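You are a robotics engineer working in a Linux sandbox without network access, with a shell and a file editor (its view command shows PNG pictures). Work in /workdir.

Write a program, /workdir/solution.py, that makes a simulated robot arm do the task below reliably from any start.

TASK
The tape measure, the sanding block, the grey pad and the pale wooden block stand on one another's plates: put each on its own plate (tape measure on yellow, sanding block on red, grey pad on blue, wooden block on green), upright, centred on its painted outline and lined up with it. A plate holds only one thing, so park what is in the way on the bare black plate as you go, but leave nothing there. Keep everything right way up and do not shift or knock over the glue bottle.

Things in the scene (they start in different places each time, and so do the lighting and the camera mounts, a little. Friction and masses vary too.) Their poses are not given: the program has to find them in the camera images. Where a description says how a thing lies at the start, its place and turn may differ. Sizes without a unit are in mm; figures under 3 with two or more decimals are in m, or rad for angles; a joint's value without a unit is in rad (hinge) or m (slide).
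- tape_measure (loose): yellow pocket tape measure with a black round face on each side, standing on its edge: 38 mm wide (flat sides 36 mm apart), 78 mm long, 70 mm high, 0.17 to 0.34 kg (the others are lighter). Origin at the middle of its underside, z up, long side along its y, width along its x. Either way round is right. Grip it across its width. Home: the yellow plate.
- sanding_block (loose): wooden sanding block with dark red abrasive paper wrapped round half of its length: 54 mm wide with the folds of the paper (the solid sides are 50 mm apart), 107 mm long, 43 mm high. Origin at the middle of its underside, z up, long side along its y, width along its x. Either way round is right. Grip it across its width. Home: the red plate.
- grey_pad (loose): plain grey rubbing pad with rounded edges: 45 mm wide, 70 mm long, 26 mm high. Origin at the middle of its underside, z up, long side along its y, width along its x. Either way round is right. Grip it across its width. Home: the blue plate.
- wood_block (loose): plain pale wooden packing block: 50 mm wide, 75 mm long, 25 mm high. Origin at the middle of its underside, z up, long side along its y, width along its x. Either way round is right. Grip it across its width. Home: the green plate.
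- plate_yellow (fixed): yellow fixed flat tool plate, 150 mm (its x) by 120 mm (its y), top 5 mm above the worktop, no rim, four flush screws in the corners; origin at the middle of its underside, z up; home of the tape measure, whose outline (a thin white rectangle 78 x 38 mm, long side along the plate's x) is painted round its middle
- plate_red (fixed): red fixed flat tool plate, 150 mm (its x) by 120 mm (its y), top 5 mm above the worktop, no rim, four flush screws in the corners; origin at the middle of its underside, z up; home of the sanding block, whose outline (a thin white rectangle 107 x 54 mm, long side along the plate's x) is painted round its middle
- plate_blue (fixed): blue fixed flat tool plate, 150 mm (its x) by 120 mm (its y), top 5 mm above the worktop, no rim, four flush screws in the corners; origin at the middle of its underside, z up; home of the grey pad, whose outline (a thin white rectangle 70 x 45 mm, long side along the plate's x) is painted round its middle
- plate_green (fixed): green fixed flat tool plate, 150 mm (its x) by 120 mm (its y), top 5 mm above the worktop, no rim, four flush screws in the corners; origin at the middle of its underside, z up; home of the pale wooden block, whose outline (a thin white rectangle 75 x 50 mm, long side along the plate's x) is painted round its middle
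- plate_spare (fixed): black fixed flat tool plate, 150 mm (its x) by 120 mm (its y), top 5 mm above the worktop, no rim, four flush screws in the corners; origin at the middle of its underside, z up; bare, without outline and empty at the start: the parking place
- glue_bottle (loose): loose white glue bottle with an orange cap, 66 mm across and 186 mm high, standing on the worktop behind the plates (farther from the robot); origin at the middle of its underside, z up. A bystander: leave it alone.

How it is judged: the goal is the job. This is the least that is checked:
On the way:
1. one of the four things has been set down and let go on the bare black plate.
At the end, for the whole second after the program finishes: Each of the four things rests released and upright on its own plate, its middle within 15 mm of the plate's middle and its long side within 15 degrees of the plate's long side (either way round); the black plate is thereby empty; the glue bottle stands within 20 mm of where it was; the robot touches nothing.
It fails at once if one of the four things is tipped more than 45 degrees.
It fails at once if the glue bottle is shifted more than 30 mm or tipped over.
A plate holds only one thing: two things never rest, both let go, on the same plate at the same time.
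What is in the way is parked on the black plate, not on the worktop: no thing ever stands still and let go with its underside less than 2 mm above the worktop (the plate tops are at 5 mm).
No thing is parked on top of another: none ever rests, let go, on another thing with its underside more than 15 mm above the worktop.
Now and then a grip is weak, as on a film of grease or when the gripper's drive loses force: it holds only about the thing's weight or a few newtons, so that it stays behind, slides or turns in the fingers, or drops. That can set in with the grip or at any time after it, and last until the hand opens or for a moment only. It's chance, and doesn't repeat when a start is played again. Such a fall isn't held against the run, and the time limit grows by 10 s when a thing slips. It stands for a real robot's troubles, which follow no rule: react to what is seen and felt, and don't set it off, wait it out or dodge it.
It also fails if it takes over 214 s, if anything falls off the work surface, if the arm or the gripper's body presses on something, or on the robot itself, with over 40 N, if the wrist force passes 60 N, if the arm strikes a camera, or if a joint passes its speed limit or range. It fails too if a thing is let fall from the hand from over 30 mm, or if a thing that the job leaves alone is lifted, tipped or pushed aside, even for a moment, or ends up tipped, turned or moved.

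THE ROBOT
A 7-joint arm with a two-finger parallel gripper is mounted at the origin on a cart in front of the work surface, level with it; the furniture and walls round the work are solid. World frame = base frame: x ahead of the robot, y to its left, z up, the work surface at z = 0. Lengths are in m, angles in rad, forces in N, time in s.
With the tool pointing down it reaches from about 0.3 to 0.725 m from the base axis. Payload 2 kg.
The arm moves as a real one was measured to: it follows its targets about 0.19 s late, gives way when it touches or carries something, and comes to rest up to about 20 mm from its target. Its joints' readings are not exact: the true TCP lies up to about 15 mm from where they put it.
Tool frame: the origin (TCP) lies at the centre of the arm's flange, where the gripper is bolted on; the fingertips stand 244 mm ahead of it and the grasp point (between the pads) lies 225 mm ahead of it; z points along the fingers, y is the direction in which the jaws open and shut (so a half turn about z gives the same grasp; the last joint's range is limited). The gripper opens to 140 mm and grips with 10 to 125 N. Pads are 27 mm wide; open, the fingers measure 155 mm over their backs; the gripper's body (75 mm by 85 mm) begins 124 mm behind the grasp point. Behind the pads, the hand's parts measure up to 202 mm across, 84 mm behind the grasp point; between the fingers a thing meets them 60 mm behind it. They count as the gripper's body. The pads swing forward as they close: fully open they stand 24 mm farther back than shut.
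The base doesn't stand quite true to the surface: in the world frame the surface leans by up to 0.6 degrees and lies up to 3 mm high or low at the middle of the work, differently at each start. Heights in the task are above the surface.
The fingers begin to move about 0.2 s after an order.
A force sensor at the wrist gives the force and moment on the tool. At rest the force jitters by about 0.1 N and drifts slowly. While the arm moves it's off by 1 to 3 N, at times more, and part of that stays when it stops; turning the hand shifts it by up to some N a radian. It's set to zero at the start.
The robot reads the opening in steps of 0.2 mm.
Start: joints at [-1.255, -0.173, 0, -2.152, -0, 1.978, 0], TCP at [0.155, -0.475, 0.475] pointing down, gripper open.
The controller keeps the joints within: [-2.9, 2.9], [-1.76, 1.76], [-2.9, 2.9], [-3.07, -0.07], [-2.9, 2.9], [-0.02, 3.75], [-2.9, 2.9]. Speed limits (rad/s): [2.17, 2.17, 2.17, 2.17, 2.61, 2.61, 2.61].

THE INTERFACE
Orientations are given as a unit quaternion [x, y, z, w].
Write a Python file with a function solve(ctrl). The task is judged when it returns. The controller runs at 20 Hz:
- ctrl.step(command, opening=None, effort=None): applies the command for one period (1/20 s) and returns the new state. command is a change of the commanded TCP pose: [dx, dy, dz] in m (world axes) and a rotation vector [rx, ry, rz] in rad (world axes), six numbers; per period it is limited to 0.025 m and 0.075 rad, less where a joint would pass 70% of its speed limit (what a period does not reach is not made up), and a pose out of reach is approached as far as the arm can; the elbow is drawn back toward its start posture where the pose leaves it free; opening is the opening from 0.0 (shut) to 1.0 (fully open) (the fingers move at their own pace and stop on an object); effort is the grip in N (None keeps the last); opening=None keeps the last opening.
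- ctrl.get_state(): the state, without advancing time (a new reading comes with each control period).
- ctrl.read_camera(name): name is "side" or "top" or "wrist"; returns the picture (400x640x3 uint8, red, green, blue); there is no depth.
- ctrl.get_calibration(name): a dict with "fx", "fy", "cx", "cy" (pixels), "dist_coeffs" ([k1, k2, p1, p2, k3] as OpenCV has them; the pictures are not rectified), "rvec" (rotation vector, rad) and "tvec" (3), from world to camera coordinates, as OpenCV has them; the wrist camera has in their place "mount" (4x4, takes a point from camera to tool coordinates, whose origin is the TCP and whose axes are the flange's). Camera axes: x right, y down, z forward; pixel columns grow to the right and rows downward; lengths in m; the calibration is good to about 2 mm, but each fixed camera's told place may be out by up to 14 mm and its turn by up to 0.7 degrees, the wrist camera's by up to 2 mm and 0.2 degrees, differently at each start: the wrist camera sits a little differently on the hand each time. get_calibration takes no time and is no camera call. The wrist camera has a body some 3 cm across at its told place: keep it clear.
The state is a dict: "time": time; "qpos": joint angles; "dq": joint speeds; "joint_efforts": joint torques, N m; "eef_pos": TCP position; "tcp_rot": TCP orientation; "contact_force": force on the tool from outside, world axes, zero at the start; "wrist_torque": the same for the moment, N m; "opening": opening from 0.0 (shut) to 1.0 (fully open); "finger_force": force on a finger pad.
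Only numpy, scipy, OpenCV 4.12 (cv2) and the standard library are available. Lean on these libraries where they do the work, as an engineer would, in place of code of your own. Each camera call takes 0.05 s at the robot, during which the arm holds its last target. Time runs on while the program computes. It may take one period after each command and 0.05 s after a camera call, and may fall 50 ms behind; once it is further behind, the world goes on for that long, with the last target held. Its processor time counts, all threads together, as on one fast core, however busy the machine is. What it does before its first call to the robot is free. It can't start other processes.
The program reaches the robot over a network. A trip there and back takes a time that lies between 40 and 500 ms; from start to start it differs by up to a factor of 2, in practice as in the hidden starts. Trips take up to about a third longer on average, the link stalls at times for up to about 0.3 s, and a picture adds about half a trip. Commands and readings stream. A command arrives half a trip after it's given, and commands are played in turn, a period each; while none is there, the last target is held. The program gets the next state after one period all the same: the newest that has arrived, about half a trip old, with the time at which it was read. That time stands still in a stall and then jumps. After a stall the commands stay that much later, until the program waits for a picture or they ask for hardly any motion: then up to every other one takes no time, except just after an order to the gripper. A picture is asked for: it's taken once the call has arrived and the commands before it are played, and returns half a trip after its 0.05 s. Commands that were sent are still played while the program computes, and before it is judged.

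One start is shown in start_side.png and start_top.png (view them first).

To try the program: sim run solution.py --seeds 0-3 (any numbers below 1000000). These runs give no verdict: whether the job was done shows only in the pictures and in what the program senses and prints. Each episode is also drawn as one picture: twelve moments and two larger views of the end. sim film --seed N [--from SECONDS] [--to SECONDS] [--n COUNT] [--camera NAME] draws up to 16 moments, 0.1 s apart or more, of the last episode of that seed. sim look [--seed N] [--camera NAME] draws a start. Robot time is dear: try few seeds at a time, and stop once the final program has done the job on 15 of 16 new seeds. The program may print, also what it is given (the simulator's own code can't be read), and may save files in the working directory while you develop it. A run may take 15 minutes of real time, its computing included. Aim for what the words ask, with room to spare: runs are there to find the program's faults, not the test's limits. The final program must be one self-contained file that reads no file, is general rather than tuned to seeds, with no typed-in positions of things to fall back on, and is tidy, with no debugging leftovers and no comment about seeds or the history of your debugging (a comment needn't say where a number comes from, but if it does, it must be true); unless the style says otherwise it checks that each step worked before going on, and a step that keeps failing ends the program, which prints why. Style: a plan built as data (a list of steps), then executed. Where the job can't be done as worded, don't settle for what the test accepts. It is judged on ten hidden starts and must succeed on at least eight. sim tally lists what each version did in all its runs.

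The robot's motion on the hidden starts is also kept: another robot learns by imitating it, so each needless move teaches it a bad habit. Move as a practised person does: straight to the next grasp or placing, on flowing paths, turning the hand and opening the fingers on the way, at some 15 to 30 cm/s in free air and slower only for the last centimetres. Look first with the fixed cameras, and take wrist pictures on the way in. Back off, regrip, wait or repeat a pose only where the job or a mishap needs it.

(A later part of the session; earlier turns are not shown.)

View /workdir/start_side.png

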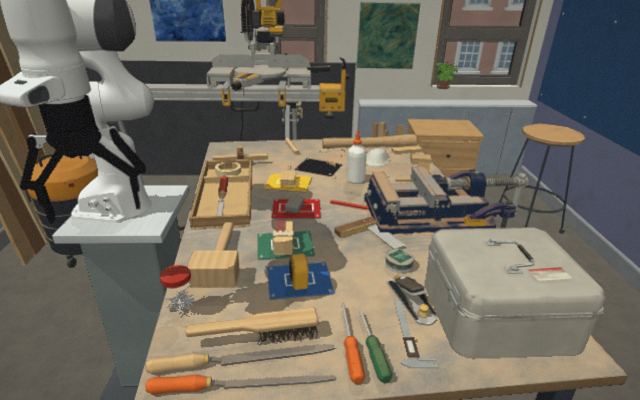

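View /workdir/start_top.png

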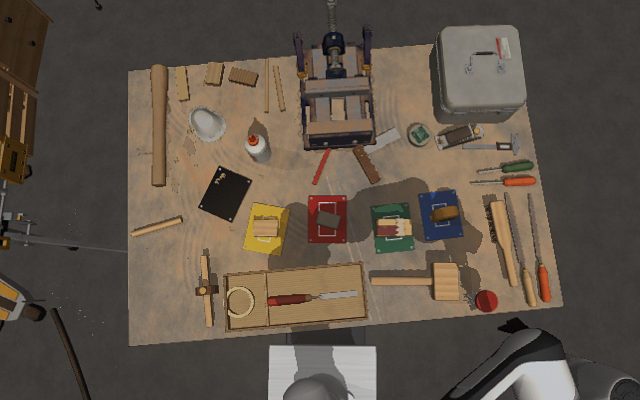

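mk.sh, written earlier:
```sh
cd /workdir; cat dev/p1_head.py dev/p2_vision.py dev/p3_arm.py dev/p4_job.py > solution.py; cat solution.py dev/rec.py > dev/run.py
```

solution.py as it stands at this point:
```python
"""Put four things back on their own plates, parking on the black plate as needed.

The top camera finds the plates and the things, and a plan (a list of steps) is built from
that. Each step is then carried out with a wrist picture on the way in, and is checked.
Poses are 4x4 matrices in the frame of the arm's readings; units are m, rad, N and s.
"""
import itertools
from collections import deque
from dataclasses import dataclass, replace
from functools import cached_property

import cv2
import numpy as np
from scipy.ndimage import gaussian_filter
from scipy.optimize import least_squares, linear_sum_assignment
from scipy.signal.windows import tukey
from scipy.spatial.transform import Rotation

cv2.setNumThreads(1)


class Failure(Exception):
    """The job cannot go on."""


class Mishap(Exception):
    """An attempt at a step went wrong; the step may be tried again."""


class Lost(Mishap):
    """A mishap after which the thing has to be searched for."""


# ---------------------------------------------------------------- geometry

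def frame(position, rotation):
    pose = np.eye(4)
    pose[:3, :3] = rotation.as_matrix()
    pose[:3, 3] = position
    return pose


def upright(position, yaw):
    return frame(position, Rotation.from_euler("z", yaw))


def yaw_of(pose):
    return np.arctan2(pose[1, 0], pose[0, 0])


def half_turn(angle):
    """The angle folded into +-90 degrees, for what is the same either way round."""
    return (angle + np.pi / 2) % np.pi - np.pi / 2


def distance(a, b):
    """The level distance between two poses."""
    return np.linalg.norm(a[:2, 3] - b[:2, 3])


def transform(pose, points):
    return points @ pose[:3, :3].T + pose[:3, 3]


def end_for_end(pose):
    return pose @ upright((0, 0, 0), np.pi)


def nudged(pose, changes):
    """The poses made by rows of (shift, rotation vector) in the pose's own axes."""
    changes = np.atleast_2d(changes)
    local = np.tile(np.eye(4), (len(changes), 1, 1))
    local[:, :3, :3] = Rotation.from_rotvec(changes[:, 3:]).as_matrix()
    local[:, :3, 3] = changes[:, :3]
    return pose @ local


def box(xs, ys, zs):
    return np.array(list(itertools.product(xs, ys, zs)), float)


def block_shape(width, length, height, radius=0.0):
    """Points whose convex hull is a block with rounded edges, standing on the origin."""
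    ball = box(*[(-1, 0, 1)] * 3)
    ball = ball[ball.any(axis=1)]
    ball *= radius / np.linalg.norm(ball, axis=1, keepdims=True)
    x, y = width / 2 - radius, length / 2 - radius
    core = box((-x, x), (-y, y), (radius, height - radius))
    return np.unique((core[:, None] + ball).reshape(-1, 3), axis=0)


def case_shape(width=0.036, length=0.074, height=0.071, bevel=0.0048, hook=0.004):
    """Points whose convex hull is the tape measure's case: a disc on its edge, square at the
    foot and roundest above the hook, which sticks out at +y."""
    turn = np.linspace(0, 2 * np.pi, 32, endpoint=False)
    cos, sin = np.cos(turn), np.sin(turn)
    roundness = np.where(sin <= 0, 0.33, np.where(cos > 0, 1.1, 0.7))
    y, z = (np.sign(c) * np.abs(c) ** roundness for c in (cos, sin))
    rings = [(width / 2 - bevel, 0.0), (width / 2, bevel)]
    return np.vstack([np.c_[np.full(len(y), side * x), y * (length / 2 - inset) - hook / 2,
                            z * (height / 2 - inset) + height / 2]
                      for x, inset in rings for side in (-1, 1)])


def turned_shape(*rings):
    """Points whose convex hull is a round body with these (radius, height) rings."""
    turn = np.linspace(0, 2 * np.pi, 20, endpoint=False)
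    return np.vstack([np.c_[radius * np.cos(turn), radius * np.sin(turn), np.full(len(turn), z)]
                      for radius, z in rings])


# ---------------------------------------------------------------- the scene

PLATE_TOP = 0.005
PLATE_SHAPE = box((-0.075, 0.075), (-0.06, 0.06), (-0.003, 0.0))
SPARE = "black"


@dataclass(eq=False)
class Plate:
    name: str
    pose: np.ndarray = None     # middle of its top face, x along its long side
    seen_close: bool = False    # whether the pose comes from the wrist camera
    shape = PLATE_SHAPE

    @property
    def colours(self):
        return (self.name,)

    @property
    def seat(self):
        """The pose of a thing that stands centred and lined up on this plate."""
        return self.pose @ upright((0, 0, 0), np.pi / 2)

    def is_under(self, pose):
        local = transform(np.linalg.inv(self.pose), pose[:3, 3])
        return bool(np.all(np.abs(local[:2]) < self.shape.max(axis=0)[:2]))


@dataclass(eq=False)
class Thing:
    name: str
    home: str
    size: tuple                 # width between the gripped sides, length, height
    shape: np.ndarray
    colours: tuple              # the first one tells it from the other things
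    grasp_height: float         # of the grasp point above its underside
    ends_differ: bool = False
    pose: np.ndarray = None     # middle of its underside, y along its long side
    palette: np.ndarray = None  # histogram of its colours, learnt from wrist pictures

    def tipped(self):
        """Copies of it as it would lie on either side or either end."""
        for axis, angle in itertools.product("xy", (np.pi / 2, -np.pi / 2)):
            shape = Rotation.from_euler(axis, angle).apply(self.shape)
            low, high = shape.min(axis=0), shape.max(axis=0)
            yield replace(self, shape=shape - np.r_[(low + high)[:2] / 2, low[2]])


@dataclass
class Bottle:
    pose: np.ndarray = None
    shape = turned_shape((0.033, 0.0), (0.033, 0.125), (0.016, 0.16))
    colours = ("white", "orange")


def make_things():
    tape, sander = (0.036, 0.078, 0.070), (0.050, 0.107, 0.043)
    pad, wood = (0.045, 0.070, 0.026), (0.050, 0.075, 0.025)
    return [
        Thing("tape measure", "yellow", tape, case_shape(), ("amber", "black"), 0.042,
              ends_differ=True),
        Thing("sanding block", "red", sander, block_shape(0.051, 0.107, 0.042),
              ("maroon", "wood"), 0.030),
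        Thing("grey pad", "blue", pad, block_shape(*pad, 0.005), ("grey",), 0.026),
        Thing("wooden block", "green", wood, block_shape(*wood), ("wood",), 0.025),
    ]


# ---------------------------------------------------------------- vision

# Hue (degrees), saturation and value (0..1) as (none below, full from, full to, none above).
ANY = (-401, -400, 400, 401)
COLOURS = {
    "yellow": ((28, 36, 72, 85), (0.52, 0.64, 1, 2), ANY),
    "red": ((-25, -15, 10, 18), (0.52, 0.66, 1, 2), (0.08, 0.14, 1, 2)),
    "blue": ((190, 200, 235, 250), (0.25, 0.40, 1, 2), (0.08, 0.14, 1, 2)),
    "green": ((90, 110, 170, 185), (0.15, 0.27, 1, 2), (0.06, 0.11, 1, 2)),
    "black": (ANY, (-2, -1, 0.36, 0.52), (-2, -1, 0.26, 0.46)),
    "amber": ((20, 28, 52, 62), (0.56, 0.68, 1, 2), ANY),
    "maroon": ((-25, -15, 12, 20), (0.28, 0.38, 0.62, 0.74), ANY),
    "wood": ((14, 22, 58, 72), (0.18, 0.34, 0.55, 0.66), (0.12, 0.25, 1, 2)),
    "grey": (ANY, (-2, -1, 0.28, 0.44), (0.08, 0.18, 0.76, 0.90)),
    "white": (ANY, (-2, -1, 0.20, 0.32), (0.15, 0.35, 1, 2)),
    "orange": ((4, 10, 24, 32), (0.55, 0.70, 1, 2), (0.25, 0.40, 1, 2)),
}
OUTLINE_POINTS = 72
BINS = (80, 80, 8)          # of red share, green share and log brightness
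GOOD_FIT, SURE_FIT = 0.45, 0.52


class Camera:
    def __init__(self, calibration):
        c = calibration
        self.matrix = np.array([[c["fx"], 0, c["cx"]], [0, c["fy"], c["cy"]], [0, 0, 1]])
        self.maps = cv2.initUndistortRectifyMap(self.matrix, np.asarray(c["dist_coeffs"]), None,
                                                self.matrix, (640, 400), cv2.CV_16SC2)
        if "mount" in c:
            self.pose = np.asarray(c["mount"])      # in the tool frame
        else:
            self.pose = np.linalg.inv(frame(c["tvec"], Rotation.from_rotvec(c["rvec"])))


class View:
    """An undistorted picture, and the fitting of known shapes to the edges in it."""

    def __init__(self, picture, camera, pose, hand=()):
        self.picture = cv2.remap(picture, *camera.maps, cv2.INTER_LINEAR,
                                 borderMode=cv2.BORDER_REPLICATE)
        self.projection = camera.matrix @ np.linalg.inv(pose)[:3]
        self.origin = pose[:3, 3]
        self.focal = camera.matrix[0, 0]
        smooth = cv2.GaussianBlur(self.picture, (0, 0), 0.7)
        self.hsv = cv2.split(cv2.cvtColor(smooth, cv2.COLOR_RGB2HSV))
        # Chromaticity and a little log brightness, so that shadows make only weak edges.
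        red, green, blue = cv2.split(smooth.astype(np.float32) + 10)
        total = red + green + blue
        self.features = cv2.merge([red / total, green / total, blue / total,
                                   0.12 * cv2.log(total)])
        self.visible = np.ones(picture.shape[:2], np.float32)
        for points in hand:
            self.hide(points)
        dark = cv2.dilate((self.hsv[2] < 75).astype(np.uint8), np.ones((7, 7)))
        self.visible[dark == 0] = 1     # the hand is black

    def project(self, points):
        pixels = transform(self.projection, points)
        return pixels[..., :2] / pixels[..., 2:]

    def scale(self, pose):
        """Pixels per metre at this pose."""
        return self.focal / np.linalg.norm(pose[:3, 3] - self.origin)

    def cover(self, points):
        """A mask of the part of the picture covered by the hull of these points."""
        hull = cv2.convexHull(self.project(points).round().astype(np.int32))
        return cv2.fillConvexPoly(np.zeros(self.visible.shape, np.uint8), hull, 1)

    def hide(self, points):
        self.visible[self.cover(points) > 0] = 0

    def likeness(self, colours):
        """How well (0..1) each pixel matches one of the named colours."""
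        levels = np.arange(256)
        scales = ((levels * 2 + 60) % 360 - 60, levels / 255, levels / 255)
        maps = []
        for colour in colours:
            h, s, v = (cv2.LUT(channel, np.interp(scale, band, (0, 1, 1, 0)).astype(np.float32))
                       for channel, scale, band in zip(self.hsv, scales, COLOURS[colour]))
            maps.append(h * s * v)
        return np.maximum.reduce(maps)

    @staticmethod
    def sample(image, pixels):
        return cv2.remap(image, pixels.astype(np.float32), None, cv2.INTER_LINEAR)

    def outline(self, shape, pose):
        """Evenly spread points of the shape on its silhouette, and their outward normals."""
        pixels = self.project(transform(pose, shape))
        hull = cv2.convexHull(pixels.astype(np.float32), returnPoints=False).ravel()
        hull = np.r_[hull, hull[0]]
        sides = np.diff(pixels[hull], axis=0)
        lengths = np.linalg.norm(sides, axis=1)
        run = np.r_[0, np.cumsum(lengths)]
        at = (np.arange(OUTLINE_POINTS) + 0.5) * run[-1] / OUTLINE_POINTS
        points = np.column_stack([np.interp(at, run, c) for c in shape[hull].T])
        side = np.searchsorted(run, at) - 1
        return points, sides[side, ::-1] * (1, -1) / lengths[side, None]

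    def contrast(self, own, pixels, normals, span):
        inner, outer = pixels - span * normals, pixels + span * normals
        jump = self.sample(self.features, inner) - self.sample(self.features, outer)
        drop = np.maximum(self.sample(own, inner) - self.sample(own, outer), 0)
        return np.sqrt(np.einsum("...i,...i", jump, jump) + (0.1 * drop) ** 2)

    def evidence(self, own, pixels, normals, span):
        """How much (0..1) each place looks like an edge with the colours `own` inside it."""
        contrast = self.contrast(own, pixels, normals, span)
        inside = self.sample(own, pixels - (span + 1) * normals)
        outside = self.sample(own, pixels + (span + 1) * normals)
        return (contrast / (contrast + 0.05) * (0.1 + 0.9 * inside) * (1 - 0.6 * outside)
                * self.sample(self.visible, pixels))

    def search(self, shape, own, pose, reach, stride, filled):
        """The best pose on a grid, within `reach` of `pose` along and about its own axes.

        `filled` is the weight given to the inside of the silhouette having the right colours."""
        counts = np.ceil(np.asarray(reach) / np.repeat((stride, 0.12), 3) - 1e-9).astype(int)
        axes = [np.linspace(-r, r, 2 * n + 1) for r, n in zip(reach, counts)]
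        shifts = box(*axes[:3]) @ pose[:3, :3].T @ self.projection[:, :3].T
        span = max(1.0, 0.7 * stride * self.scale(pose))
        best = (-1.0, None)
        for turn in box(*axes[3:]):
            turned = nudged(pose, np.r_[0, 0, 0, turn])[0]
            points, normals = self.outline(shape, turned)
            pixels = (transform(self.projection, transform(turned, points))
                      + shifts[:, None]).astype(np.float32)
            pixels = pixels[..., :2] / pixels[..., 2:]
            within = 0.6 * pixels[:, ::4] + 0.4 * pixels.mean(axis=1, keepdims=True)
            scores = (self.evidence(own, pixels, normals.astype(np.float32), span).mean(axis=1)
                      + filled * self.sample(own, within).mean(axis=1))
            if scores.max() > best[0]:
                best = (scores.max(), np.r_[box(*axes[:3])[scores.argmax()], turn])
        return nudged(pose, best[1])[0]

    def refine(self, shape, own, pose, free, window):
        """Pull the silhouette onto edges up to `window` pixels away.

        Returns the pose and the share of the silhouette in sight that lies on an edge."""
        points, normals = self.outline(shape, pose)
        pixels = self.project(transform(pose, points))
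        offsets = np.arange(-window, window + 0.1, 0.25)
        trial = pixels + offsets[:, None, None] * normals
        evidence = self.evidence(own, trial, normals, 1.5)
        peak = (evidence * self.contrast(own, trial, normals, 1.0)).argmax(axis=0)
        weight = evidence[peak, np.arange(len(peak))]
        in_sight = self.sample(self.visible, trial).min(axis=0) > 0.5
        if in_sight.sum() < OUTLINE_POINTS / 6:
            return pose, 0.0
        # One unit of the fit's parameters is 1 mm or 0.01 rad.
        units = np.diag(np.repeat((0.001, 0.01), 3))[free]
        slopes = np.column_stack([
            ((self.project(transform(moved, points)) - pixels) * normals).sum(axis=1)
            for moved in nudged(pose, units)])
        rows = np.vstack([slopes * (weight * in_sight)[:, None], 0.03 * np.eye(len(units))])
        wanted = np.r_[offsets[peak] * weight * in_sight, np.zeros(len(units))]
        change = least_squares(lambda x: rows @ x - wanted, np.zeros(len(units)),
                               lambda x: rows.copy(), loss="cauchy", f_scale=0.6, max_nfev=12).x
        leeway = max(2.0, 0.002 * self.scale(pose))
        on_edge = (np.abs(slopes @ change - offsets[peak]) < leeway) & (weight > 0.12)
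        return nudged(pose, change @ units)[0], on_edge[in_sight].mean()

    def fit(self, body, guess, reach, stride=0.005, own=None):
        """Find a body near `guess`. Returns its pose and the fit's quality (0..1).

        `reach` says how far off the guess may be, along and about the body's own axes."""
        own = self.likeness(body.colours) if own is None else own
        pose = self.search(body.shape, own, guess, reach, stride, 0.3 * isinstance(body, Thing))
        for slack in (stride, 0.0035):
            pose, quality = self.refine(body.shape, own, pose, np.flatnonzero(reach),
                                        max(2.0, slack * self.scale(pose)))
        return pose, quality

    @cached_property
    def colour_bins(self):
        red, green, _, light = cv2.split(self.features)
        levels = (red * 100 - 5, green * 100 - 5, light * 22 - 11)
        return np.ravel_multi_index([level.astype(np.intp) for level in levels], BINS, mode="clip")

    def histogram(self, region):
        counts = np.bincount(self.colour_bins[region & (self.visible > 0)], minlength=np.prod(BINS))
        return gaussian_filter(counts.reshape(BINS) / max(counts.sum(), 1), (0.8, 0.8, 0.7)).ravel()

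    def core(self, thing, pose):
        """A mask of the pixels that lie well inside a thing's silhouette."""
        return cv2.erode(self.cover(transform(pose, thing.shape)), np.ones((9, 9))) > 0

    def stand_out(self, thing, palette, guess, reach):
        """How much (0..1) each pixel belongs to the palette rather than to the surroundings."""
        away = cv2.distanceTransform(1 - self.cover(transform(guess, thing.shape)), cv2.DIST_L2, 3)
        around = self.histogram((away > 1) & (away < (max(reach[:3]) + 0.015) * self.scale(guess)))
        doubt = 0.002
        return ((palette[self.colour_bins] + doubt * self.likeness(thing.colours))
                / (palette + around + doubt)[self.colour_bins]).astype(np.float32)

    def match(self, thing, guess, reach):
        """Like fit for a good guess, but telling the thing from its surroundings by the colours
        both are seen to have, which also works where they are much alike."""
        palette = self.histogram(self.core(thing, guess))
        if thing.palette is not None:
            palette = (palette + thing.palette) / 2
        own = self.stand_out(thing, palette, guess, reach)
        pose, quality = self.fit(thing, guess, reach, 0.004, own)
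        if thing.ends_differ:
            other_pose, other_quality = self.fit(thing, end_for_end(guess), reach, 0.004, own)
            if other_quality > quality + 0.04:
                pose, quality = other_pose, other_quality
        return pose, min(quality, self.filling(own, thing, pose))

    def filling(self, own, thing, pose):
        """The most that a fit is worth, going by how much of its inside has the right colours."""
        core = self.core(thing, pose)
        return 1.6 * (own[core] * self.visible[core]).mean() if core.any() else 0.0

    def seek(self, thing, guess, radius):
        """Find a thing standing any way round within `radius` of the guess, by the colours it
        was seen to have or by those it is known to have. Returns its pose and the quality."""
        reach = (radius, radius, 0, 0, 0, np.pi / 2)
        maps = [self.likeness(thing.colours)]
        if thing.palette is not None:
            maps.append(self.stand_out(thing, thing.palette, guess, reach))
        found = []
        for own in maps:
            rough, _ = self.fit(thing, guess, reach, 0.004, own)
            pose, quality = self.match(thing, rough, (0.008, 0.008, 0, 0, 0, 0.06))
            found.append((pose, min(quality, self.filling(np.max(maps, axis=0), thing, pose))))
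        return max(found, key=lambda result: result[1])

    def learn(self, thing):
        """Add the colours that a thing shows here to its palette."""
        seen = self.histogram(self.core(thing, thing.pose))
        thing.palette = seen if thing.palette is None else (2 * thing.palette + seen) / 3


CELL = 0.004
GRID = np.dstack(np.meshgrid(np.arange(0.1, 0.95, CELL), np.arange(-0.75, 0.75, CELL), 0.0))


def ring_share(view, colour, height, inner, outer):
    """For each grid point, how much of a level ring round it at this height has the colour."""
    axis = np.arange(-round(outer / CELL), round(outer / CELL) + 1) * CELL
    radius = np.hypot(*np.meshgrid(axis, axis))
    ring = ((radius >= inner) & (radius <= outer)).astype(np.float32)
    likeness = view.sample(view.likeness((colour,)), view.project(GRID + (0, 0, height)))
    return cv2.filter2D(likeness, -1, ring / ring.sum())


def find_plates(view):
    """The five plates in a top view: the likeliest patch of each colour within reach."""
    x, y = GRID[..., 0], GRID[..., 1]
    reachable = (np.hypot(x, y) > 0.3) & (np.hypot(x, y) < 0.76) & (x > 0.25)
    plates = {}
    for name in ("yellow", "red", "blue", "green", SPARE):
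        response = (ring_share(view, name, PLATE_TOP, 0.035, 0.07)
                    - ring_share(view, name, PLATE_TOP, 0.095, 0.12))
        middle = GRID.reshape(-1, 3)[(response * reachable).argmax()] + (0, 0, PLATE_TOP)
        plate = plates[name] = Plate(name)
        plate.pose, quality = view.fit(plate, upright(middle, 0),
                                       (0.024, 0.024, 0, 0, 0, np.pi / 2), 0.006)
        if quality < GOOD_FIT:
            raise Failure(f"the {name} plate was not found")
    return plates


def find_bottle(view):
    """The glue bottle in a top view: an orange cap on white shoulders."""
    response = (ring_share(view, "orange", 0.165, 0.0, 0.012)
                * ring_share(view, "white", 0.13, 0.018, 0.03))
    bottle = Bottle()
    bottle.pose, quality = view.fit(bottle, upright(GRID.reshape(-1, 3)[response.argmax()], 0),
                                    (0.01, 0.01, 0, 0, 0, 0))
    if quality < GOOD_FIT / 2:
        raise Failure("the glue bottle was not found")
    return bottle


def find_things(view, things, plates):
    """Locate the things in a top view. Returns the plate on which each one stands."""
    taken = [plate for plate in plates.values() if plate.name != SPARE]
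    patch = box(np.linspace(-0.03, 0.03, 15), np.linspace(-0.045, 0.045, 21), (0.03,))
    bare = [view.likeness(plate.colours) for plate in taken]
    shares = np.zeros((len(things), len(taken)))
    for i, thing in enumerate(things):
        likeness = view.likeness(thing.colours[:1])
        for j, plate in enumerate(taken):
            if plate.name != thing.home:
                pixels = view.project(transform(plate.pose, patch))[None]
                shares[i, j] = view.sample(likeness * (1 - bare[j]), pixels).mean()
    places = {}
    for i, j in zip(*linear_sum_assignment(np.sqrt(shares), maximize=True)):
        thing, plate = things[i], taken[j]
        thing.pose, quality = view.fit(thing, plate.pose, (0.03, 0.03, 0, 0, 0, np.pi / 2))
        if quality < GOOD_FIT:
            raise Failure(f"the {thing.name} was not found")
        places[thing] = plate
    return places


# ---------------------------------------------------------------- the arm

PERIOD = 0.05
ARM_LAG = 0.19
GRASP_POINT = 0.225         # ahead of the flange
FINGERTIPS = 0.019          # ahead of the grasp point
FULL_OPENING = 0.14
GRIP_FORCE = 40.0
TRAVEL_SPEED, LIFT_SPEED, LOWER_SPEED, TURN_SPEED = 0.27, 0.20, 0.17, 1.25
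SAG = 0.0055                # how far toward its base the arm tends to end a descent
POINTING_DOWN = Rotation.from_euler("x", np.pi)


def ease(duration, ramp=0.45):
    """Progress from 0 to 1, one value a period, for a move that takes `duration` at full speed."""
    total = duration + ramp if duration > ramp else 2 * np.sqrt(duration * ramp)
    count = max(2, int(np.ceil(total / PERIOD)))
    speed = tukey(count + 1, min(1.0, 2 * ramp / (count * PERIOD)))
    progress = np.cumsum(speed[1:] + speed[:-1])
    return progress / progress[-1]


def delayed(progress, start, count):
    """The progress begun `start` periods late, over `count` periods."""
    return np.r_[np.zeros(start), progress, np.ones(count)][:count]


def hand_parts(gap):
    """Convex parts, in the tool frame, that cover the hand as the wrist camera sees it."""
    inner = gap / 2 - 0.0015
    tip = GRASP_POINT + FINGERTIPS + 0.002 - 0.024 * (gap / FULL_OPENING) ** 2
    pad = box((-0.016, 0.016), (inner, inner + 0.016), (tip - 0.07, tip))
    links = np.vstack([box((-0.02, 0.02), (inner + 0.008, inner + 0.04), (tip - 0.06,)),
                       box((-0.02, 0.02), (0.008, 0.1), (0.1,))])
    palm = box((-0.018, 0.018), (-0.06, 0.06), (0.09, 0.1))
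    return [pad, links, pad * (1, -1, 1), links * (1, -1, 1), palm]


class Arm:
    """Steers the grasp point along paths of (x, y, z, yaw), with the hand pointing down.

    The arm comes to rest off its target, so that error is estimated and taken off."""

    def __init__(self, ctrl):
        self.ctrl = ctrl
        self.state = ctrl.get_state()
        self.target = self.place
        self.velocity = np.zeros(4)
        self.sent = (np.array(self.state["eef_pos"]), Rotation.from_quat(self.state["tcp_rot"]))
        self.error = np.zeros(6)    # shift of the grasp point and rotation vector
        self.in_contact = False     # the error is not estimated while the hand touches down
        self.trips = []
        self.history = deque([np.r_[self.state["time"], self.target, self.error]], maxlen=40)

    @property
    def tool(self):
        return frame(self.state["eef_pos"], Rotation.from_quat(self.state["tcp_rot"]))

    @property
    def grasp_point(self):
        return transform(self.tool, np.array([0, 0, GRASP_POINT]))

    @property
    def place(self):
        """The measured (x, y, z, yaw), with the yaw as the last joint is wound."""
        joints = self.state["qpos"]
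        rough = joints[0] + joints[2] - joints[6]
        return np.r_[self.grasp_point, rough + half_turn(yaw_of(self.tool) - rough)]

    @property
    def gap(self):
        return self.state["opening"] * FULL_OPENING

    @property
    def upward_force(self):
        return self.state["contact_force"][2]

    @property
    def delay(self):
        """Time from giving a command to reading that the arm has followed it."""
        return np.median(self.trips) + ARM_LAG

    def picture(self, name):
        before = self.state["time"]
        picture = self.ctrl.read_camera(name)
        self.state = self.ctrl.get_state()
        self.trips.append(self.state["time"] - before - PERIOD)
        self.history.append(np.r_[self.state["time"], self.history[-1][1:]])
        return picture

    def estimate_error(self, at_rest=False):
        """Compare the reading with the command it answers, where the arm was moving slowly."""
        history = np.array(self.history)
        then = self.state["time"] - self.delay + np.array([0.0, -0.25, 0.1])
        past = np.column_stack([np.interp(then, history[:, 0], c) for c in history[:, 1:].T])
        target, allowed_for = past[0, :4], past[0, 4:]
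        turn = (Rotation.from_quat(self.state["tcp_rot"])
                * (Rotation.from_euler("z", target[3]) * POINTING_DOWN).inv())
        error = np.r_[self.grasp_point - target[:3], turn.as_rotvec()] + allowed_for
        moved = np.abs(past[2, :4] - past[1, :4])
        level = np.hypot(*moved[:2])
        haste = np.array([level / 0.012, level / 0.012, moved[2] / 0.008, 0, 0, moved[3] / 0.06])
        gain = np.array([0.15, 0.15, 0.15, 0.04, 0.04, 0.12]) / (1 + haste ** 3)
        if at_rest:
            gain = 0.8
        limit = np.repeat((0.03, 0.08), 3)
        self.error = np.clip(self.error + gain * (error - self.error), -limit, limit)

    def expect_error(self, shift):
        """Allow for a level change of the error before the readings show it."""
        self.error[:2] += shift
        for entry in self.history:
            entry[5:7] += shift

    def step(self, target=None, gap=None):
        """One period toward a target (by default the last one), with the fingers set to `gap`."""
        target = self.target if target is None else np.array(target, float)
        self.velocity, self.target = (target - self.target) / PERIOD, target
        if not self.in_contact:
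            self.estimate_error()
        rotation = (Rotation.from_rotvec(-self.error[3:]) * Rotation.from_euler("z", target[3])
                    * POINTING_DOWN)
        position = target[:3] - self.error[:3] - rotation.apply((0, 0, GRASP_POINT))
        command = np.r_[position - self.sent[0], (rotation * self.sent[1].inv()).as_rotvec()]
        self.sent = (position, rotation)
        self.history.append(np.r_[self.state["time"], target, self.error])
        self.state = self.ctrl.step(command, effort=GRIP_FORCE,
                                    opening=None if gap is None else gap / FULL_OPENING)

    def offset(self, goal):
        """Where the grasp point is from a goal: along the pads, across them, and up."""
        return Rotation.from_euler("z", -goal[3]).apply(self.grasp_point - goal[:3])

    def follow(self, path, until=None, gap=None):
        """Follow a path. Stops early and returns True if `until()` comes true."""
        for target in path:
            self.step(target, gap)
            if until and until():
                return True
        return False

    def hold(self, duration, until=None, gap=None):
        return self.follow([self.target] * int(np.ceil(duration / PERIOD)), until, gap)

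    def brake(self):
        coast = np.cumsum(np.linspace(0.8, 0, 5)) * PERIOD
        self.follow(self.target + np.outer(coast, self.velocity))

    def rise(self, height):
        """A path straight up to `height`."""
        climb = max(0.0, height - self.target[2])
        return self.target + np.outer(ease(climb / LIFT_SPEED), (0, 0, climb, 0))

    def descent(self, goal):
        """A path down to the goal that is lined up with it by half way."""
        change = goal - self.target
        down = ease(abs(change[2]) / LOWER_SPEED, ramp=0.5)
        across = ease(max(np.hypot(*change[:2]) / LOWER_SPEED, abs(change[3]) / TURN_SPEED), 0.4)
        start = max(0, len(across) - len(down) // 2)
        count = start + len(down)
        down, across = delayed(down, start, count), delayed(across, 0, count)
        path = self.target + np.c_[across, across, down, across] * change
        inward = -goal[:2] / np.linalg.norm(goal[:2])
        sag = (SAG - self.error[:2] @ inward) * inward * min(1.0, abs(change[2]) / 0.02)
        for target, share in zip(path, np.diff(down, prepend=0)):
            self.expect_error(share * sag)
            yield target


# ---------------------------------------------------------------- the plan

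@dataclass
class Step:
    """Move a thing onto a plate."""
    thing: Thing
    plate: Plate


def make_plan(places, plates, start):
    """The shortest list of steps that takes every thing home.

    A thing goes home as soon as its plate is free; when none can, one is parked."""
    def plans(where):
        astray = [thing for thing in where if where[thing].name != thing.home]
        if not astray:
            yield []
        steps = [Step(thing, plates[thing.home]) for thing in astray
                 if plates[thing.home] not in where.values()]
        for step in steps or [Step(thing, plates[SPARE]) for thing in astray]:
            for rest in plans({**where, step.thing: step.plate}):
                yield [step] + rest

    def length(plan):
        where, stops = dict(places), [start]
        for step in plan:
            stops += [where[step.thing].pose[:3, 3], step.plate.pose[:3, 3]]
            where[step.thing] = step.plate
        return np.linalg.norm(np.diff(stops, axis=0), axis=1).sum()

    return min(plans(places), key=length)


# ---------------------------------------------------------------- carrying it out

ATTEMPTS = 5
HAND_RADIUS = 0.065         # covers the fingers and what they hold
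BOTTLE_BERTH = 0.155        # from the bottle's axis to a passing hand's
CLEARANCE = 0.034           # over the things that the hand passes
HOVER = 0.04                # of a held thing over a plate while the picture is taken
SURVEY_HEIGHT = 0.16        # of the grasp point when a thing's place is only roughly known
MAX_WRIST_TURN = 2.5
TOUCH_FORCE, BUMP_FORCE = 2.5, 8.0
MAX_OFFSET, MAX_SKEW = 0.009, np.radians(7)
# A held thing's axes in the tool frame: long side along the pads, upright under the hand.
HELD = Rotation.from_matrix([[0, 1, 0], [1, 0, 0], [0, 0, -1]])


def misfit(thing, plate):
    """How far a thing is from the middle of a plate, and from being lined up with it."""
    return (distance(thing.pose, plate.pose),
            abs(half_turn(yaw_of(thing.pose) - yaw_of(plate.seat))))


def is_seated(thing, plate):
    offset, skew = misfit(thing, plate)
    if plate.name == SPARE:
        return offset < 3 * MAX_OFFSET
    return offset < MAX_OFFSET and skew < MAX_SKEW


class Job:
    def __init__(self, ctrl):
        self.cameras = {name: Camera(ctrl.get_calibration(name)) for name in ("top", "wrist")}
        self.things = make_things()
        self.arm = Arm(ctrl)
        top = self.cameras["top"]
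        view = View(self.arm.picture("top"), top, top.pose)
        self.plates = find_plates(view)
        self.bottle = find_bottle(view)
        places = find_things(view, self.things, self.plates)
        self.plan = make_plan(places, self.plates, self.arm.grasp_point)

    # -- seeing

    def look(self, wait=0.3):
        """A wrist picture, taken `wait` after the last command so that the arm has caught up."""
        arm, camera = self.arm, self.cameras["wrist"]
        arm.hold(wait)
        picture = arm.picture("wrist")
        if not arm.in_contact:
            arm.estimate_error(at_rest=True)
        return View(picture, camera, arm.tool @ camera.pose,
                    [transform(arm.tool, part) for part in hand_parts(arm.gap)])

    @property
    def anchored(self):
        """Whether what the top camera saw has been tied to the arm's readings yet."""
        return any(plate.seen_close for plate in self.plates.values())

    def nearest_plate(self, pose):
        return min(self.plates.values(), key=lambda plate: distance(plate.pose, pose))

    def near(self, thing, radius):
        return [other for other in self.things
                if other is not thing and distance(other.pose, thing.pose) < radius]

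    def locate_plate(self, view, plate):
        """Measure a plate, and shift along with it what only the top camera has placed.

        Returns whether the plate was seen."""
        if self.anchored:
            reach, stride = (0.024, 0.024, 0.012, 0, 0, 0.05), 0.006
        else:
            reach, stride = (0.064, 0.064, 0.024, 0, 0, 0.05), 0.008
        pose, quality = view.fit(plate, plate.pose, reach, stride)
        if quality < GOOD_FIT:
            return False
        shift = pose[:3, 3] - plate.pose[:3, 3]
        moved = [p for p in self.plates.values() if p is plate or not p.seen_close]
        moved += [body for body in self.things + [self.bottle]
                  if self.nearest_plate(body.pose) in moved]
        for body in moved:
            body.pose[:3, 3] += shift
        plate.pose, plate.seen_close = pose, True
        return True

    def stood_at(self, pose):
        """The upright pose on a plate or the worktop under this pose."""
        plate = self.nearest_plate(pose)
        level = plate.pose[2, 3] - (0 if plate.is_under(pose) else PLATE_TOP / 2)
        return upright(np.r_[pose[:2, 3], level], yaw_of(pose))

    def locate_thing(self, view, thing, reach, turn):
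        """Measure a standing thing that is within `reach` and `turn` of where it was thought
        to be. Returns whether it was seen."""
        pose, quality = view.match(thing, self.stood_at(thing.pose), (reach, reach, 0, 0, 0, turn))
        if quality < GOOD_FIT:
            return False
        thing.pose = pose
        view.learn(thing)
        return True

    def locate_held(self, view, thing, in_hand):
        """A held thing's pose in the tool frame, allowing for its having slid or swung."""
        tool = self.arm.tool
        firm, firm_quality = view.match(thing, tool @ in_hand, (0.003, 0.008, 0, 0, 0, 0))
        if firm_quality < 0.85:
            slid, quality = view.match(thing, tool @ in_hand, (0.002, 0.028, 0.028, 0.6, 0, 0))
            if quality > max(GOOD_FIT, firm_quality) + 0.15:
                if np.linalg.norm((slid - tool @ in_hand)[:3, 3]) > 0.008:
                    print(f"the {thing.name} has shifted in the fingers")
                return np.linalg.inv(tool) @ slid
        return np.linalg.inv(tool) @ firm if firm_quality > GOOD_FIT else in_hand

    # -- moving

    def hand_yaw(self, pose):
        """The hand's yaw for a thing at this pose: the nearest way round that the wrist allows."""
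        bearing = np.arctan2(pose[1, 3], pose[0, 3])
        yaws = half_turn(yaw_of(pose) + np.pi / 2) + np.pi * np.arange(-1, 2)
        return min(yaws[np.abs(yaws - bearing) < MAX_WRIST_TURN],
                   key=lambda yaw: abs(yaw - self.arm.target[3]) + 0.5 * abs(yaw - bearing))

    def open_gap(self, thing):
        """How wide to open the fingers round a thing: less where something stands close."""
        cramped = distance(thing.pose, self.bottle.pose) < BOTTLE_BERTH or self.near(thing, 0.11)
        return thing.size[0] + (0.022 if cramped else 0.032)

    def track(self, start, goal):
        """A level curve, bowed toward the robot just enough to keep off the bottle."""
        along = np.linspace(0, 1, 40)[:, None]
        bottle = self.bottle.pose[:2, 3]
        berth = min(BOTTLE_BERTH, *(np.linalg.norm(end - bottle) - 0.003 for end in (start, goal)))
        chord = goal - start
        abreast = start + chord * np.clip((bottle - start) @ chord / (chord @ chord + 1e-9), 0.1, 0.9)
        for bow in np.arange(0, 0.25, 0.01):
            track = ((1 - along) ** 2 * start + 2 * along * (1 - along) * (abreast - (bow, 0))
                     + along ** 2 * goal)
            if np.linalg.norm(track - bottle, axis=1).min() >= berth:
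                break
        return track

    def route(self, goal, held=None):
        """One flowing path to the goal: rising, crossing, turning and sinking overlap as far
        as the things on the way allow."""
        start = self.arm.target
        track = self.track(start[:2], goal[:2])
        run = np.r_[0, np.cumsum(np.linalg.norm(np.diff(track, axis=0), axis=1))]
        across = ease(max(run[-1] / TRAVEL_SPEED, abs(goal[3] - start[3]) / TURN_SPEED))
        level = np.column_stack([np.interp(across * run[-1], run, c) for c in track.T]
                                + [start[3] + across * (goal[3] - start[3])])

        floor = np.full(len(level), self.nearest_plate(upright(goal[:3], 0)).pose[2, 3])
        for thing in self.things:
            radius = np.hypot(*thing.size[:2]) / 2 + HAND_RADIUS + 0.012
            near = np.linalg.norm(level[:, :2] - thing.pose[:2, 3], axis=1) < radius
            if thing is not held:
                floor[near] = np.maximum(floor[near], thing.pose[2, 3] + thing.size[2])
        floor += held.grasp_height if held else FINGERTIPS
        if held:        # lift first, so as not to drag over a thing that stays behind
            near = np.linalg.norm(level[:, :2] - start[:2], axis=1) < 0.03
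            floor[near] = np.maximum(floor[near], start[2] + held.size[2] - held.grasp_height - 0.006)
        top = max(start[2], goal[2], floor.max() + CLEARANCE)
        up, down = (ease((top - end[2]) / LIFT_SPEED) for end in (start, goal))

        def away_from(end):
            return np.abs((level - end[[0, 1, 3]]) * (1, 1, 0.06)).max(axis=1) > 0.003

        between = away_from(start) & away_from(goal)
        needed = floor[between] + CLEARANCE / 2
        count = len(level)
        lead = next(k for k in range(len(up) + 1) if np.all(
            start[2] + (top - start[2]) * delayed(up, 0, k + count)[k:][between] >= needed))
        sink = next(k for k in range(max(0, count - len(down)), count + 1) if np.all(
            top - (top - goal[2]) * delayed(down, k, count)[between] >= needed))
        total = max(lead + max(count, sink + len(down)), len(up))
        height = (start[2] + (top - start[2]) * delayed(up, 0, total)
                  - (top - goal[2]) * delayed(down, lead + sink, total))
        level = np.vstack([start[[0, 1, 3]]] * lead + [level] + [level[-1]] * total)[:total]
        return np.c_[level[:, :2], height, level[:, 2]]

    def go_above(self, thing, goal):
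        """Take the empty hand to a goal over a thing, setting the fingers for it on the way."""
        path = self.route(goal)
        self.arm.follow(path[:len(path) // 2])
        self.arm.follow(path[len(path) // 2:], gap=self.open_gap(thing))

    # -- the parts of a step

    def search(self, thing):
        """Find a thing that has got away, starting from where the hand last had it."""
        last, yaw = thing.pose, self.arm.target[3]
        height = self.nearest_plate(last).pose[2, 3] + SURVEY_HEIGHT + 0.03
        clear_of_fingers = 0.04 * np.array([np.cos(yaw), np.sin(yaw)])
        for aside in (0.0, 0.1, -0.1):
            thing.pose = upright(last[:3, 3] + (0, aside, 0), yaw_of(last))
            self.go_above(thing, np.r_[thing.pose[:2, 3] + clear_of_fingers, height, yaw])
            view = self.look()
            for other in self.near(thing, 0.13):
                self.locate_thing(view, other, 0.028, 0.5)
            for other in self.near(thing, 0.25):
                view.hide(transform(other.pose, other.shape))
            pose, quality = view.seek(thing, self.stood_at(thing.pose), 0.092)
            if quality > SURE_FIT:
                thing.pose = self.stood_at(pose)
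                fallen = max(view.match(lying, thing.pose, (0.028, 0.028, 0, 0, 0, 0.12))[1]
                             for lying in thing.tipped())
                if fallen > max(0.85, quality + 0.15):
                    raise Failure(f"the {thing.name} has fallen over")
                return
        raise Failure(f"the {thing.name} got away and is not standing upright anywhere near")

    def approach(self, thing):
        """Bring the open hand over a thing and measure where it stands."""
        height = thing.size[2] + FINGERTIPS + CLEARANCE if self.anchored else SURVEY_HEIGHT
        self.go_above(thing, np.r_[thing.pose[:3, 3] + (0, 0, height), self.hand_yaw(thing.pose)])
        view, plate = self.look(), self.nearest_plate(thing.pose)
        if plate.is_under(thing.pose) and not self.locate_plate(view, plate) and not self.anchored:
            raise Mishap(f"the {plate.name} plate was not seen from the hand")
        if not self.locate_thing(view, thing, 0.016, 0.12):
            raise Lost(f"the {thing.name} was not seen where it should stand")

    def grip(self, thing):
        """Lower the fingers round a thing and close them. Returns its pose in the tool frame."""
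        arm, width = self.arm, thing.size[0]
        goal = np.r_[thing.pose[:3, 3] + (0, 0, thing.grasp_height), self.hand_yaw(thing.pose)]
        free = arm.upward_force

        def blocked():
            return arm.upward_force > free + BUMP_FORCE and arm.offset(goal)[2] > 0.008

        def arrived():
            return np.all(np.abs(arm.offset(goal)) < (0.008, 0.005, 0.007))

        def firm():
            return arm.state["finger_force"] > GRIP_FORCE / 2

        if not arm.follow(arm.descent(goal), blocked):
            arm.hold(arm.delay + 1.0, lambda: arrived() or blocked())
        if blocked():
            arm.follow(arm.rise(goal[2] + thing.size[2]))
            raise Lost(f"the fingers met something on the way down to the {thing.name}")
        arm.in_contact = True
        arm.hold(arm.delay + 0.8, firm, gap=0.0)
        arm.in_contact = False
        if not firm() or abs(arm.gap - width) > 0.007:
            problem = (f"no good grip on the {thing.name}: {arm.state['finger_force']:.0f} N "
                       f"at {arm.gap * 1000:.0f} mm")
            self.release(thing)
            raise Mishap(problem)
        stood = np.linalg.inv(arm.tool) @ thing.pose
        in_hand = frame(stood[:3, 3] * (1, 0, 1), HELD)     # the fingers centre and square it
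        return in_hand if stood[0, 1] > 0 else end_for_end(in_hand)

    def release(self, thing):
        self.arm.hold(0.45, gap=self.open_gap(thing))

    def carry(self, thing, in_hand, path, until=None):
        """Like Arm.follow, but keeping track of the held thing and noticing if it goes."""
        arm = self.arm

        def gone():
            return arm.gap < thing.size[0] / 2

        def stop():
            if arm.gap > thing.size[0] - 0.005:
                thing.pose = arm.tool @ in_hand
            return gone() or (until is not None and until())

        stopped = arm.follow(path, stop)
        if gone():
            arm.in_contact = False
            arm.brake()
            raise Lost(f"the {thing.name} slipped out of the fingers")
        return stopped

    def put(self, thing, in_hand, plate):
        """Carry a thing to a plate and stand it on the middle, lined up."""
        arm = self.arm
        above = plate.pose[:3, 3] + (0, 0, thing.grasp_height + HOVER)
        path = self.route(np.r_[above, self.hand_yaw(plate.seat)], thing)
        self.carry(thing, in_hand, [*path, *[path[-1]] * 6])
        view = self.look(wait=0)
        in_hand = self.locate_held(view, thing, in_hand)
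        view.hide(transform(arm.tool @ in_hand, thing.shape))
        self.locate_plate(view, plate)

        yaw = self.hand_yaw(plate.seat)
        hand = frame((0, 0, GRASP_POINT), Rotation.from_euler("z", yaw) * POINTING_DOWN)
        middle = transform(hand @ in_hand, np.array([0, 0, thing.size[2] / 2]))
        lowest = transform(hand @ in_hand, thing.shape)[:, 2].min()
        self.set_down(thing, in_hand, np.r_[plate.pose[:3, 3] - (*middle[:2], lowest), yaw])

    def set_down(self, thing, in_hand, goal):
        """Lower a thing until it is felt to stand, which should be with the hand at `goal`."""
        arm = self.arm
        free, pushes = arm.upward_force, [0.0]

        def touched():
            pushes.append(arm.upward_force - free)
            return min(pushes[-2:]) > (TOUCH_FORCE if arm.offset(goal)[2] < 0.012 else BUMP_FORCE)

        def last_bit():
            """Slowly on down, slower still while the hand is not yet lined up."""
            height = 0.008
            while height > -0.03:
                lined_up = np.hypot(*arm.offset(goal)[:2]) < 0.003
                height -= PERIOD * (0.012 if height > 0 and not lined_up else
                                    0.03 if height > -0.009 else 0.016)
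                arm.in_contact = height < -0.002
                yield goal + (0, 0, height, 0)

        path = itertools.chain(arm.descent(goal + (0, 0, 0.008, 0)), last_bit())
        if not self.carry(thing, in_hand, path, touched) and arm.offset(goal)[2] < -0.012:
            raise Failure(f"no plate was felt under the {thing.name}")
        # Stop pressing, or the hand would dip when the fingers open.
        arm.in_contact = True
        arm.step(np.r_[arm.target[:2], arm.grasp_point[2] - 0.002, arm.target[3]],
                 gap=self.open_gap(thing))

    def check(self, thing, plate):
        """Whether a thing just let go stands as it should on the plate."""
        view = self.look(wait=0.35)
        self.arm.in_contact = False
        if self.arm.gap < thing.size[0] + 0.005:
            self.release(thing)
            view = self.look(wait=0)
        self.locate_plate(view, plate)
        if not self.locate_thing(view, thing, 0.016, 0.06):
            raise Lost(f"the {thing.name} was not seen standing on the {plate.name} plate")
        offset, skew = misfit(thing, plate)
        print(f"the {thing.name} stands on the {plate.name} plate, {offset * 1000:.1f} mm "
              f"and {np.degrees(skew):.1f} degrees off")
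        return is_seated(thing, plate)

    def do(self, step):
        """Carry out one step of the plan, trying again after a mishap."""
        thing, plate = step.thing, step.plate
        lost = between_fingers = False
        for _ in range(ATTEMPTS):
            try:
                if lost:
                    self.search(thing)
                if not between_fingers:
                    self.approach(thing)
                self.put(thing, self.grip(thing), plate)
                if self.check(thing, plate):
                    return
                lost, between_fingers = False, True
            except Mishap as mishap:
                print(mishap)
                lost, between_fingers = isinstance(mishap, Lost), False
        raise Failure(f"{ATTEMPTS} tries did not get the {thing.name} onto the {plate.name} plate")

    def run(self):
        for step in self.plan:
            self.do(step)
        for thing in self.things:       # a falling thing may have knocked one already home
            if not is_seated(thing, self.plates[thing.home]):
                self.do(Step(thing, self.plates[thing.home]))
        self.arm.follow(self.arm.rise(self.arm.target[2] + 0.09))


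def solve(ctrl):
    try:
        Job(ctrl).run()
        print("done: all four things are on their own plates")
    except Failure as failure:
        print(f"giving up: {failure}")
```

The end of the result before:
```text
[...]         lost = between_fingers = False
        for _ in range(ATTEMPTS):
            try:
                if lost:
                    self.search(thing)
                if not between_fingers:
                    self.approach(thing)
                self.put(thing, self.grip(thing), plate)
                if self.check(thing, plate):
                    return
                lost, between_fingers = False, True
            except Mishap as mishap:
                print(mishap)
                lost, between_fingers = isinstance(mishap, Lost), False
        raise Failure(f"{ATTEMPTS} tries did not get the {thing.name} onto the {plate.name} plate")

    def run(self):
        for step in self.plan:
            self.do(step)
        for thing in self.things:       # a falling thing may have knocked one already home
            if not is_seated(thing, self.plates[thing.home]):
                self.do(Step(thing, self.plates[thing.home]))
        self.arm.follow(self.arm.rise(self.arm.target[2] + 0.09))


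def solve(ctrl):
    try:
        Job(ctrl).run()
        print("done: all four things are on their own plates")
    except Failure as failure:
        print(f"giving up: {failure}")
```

```bash
cd /workdir; python3 - <<'E'
s=open('dev/p4_job.py').read()
s=s.replace("last, yaw = thing.pose, self.arm.target[3]\n        height = self.nearest_plate(last).pose[2, 3] + SURVEY_HEIGHT + 0.03","last, yaw = self.stood_at(thing.pose), self.arm.target[3]\n        height = last[2, 3] + SEARCH_HEIGHT")
s=s.replace("MAX_WRIST_TURN =","SEARCH_HEIGHT = 0.215       # the fingertips are then above the bottle's top\nMAX_WRIST_TURN =")
s=s.replace('''            for other in self.near(thing, 0.13):
                self.locate_thing(view, other, 0.028, 0.5)
''','''            for other in self.near(thing, 0.13):
                self.notice_knock(view, other)
''')
s=s.replace('''    def locate_held(''','''    def notice_knock(self, view, thing):
        """Take note if a thing has clearly been moved from where it stood."""
        pose, quality = view.match(thing, thing.pose, (0.028, 0.028, 0, 0, 0, 0.5))
        turn = abs(half_turn(yaw_of(pose) - yaw_of(thing.pose)))
        if quality > SURE_FIT and (distance(pose, thing.pose) > MAX_OFFSET or turn > MAX_SKEW):
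            thing.pose = pose

    def locate_held(''')
s=s.replace('''        if not self.carry(thing, in_hand, path, touched) and arm.offset(goal)[2] < -0.012:
            raise Failure(f"no plate was felt under the {thing.name}")
''','''        self.carry(thing, in_hand, path, touched)
''').replace('''"""Lower a thing until it is felt to stand, which should be with the hand at `goal`."""''','''"""Lower a thing until it is felt to stand, with the hand at about `goal`, and let go."""''')
s=s.replace('''        abreast = start + chord * np.clip((bottle - start) @ chord / (chord @ chord + 1e-9), 0.1, 0.9)
''','''        share = (bottle - start) @ chord / (chord @ chord + 1e-9)
        abreast = start + chord * np.clip(share, 0.1, 0.9)
''').replace('''            floor[near] = np.maximum(floor[near], start[2] + held.size[2] - held.grasp_height - 0.006)
''','''            its_top = start[2] - held.grasp_height + held.size[2]
            floor[near] = np.maximum(floor[near], its_top - 0.006)
''').replace("self.locate_thing(view, thing, 0.016, 0.12)","self.locate_thing(view, thing)").replace("self.locate_thing(view, thing, 0.016, 0.06)","self.locate_thing(view, thing)")
s=s.replace('''    def locate_thing(self, view, thing, reach, turn):
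        """Measure a standing thing that is within `reach` and `turn` of where it was thought
        to be. Returns whether it was seen."""
        pose, quality = view.match(thing, self.stood_at(thing.pose), (reach, reach, 0, 0, 0, turn))''','''    def locate_thing(self, view, thing):
        """Measure a thing standing near where it was thought to be. Returns whether it was seen."""
        pose, quality = view.match(thing, self.stood_at(thing.pose), (0.016, 0.016, 0, 0, 0, 0.12))''')
open('dev/p4_job.py','w').write(s)
E
sh dev/mk.sh; awk 'length>100' solution.py; sim run solution.py --seeds 100-103
```

```text
seed 100: ran (52.66 s, 0.77 s of it while the program computed)
  peaks (forces smoothed over 0.04 s; joint_speed as a share of its limit): {'wrist_N': 7.94, 'joint_speed': 0.66}
  printed:
    the grey pad stands on the black plate, 5.6 mm and 1.0 degrees off
    the sanding block stands on the red plate, 0.7 mm and 0.8 degrees off
    the wooden block stands on the green plate, 3.8 mm and 0.5 degrees off
    the tape measure stands on the yellow plate, 2.8 mm and 0.7 degrees off
    the grey pad stands on the blue plate, 2.7 mm and 0.9 degrees off
    done: all four things are on their own plates
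seed 101: ran (59.33 s, 0.75 s of it while the program computed)
  peaks (forces smoothed over 0.04 s; joint_speed as a share of its limit): {'wrist_N': 11.08, 'joint_speed': 0.59}
  printed:
    the wooden block stands on the black plate, 2.7 mm and 1.4 degrees off
    the tape measure stands on the yellow plate, 6.3 mm and 2.9 degrees off
    the wooden block stands on the green plate, 6.1 mm and 0.3 degrees off
    the grey pad stands on the black plate, 2.5 mm and 0.5 degrees off
    the sanding block stands on the red plate, 5.9 mm and 1.0 degrees off
    the grey pad stands on the blue plate, 3.6 mm and 0.4 degrees off
    done: all four things are on their own plates
seed 102: ran (53.67 s, 0.52 s of it while the program computed)
  peaks (forces smoothed over 0.04 s; joint_speed as a share of its limit): {'wrist_N': 7.54, 'joint_speed': 0.58}
  printed:
    the tape measure stands on the black plate, 5.8 mm and 0.8 degrees off
    the wooden block stands on the green plate, 5.1 mm and 0.1 degrees off
    the sanding block stands on the red plate, 3.0 mm and 0.6 degrees off
    the grey pad stands on the blue plate, 4.8 mm and 0.3 degrees off
    the tape measure stands on the yellow plate, 6.2 mm and 1.5 degrees off
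    done: all four things are on their own plates
seed 103: ran (60.57 s, 0.68 s of it while the program computed)
  peaks (forces smoothed over 0.04 s; joint_speed as a share of its limit): {'wrist_N': 9.25, 'joint_speed': 0.65}
  printed:
    the sanding block stands on the black plate, 1.2 mm and 0.5 degrees off
    the wooden block stands on the green plate, 3.9 mm and 1.1 degrees off
    the sanding block stands on the red plate, 6.9 mm and 0.4 degrees off
    the tape measure stands on the black plate, 4.9 mm and 0.2 degrees off
    the grey pad stands on the blue plate, 2.9 mm and 1.8 degrees off
    the tape measure stands on the yellow plate, 6.2 mm and 1.5 degrees off
    done: all four things are on their own plates
seed 100 drawn, picture: /workdir/pics/film_18_100.png
seed 101 drawn, picture: /workdir/pics/film_18_101.png
seed 102 drawn, picture: /workdir/pics/film_18_102.png
seed 103 drawn, picture: /workdir/pics/film_18_103.png
4 run
```

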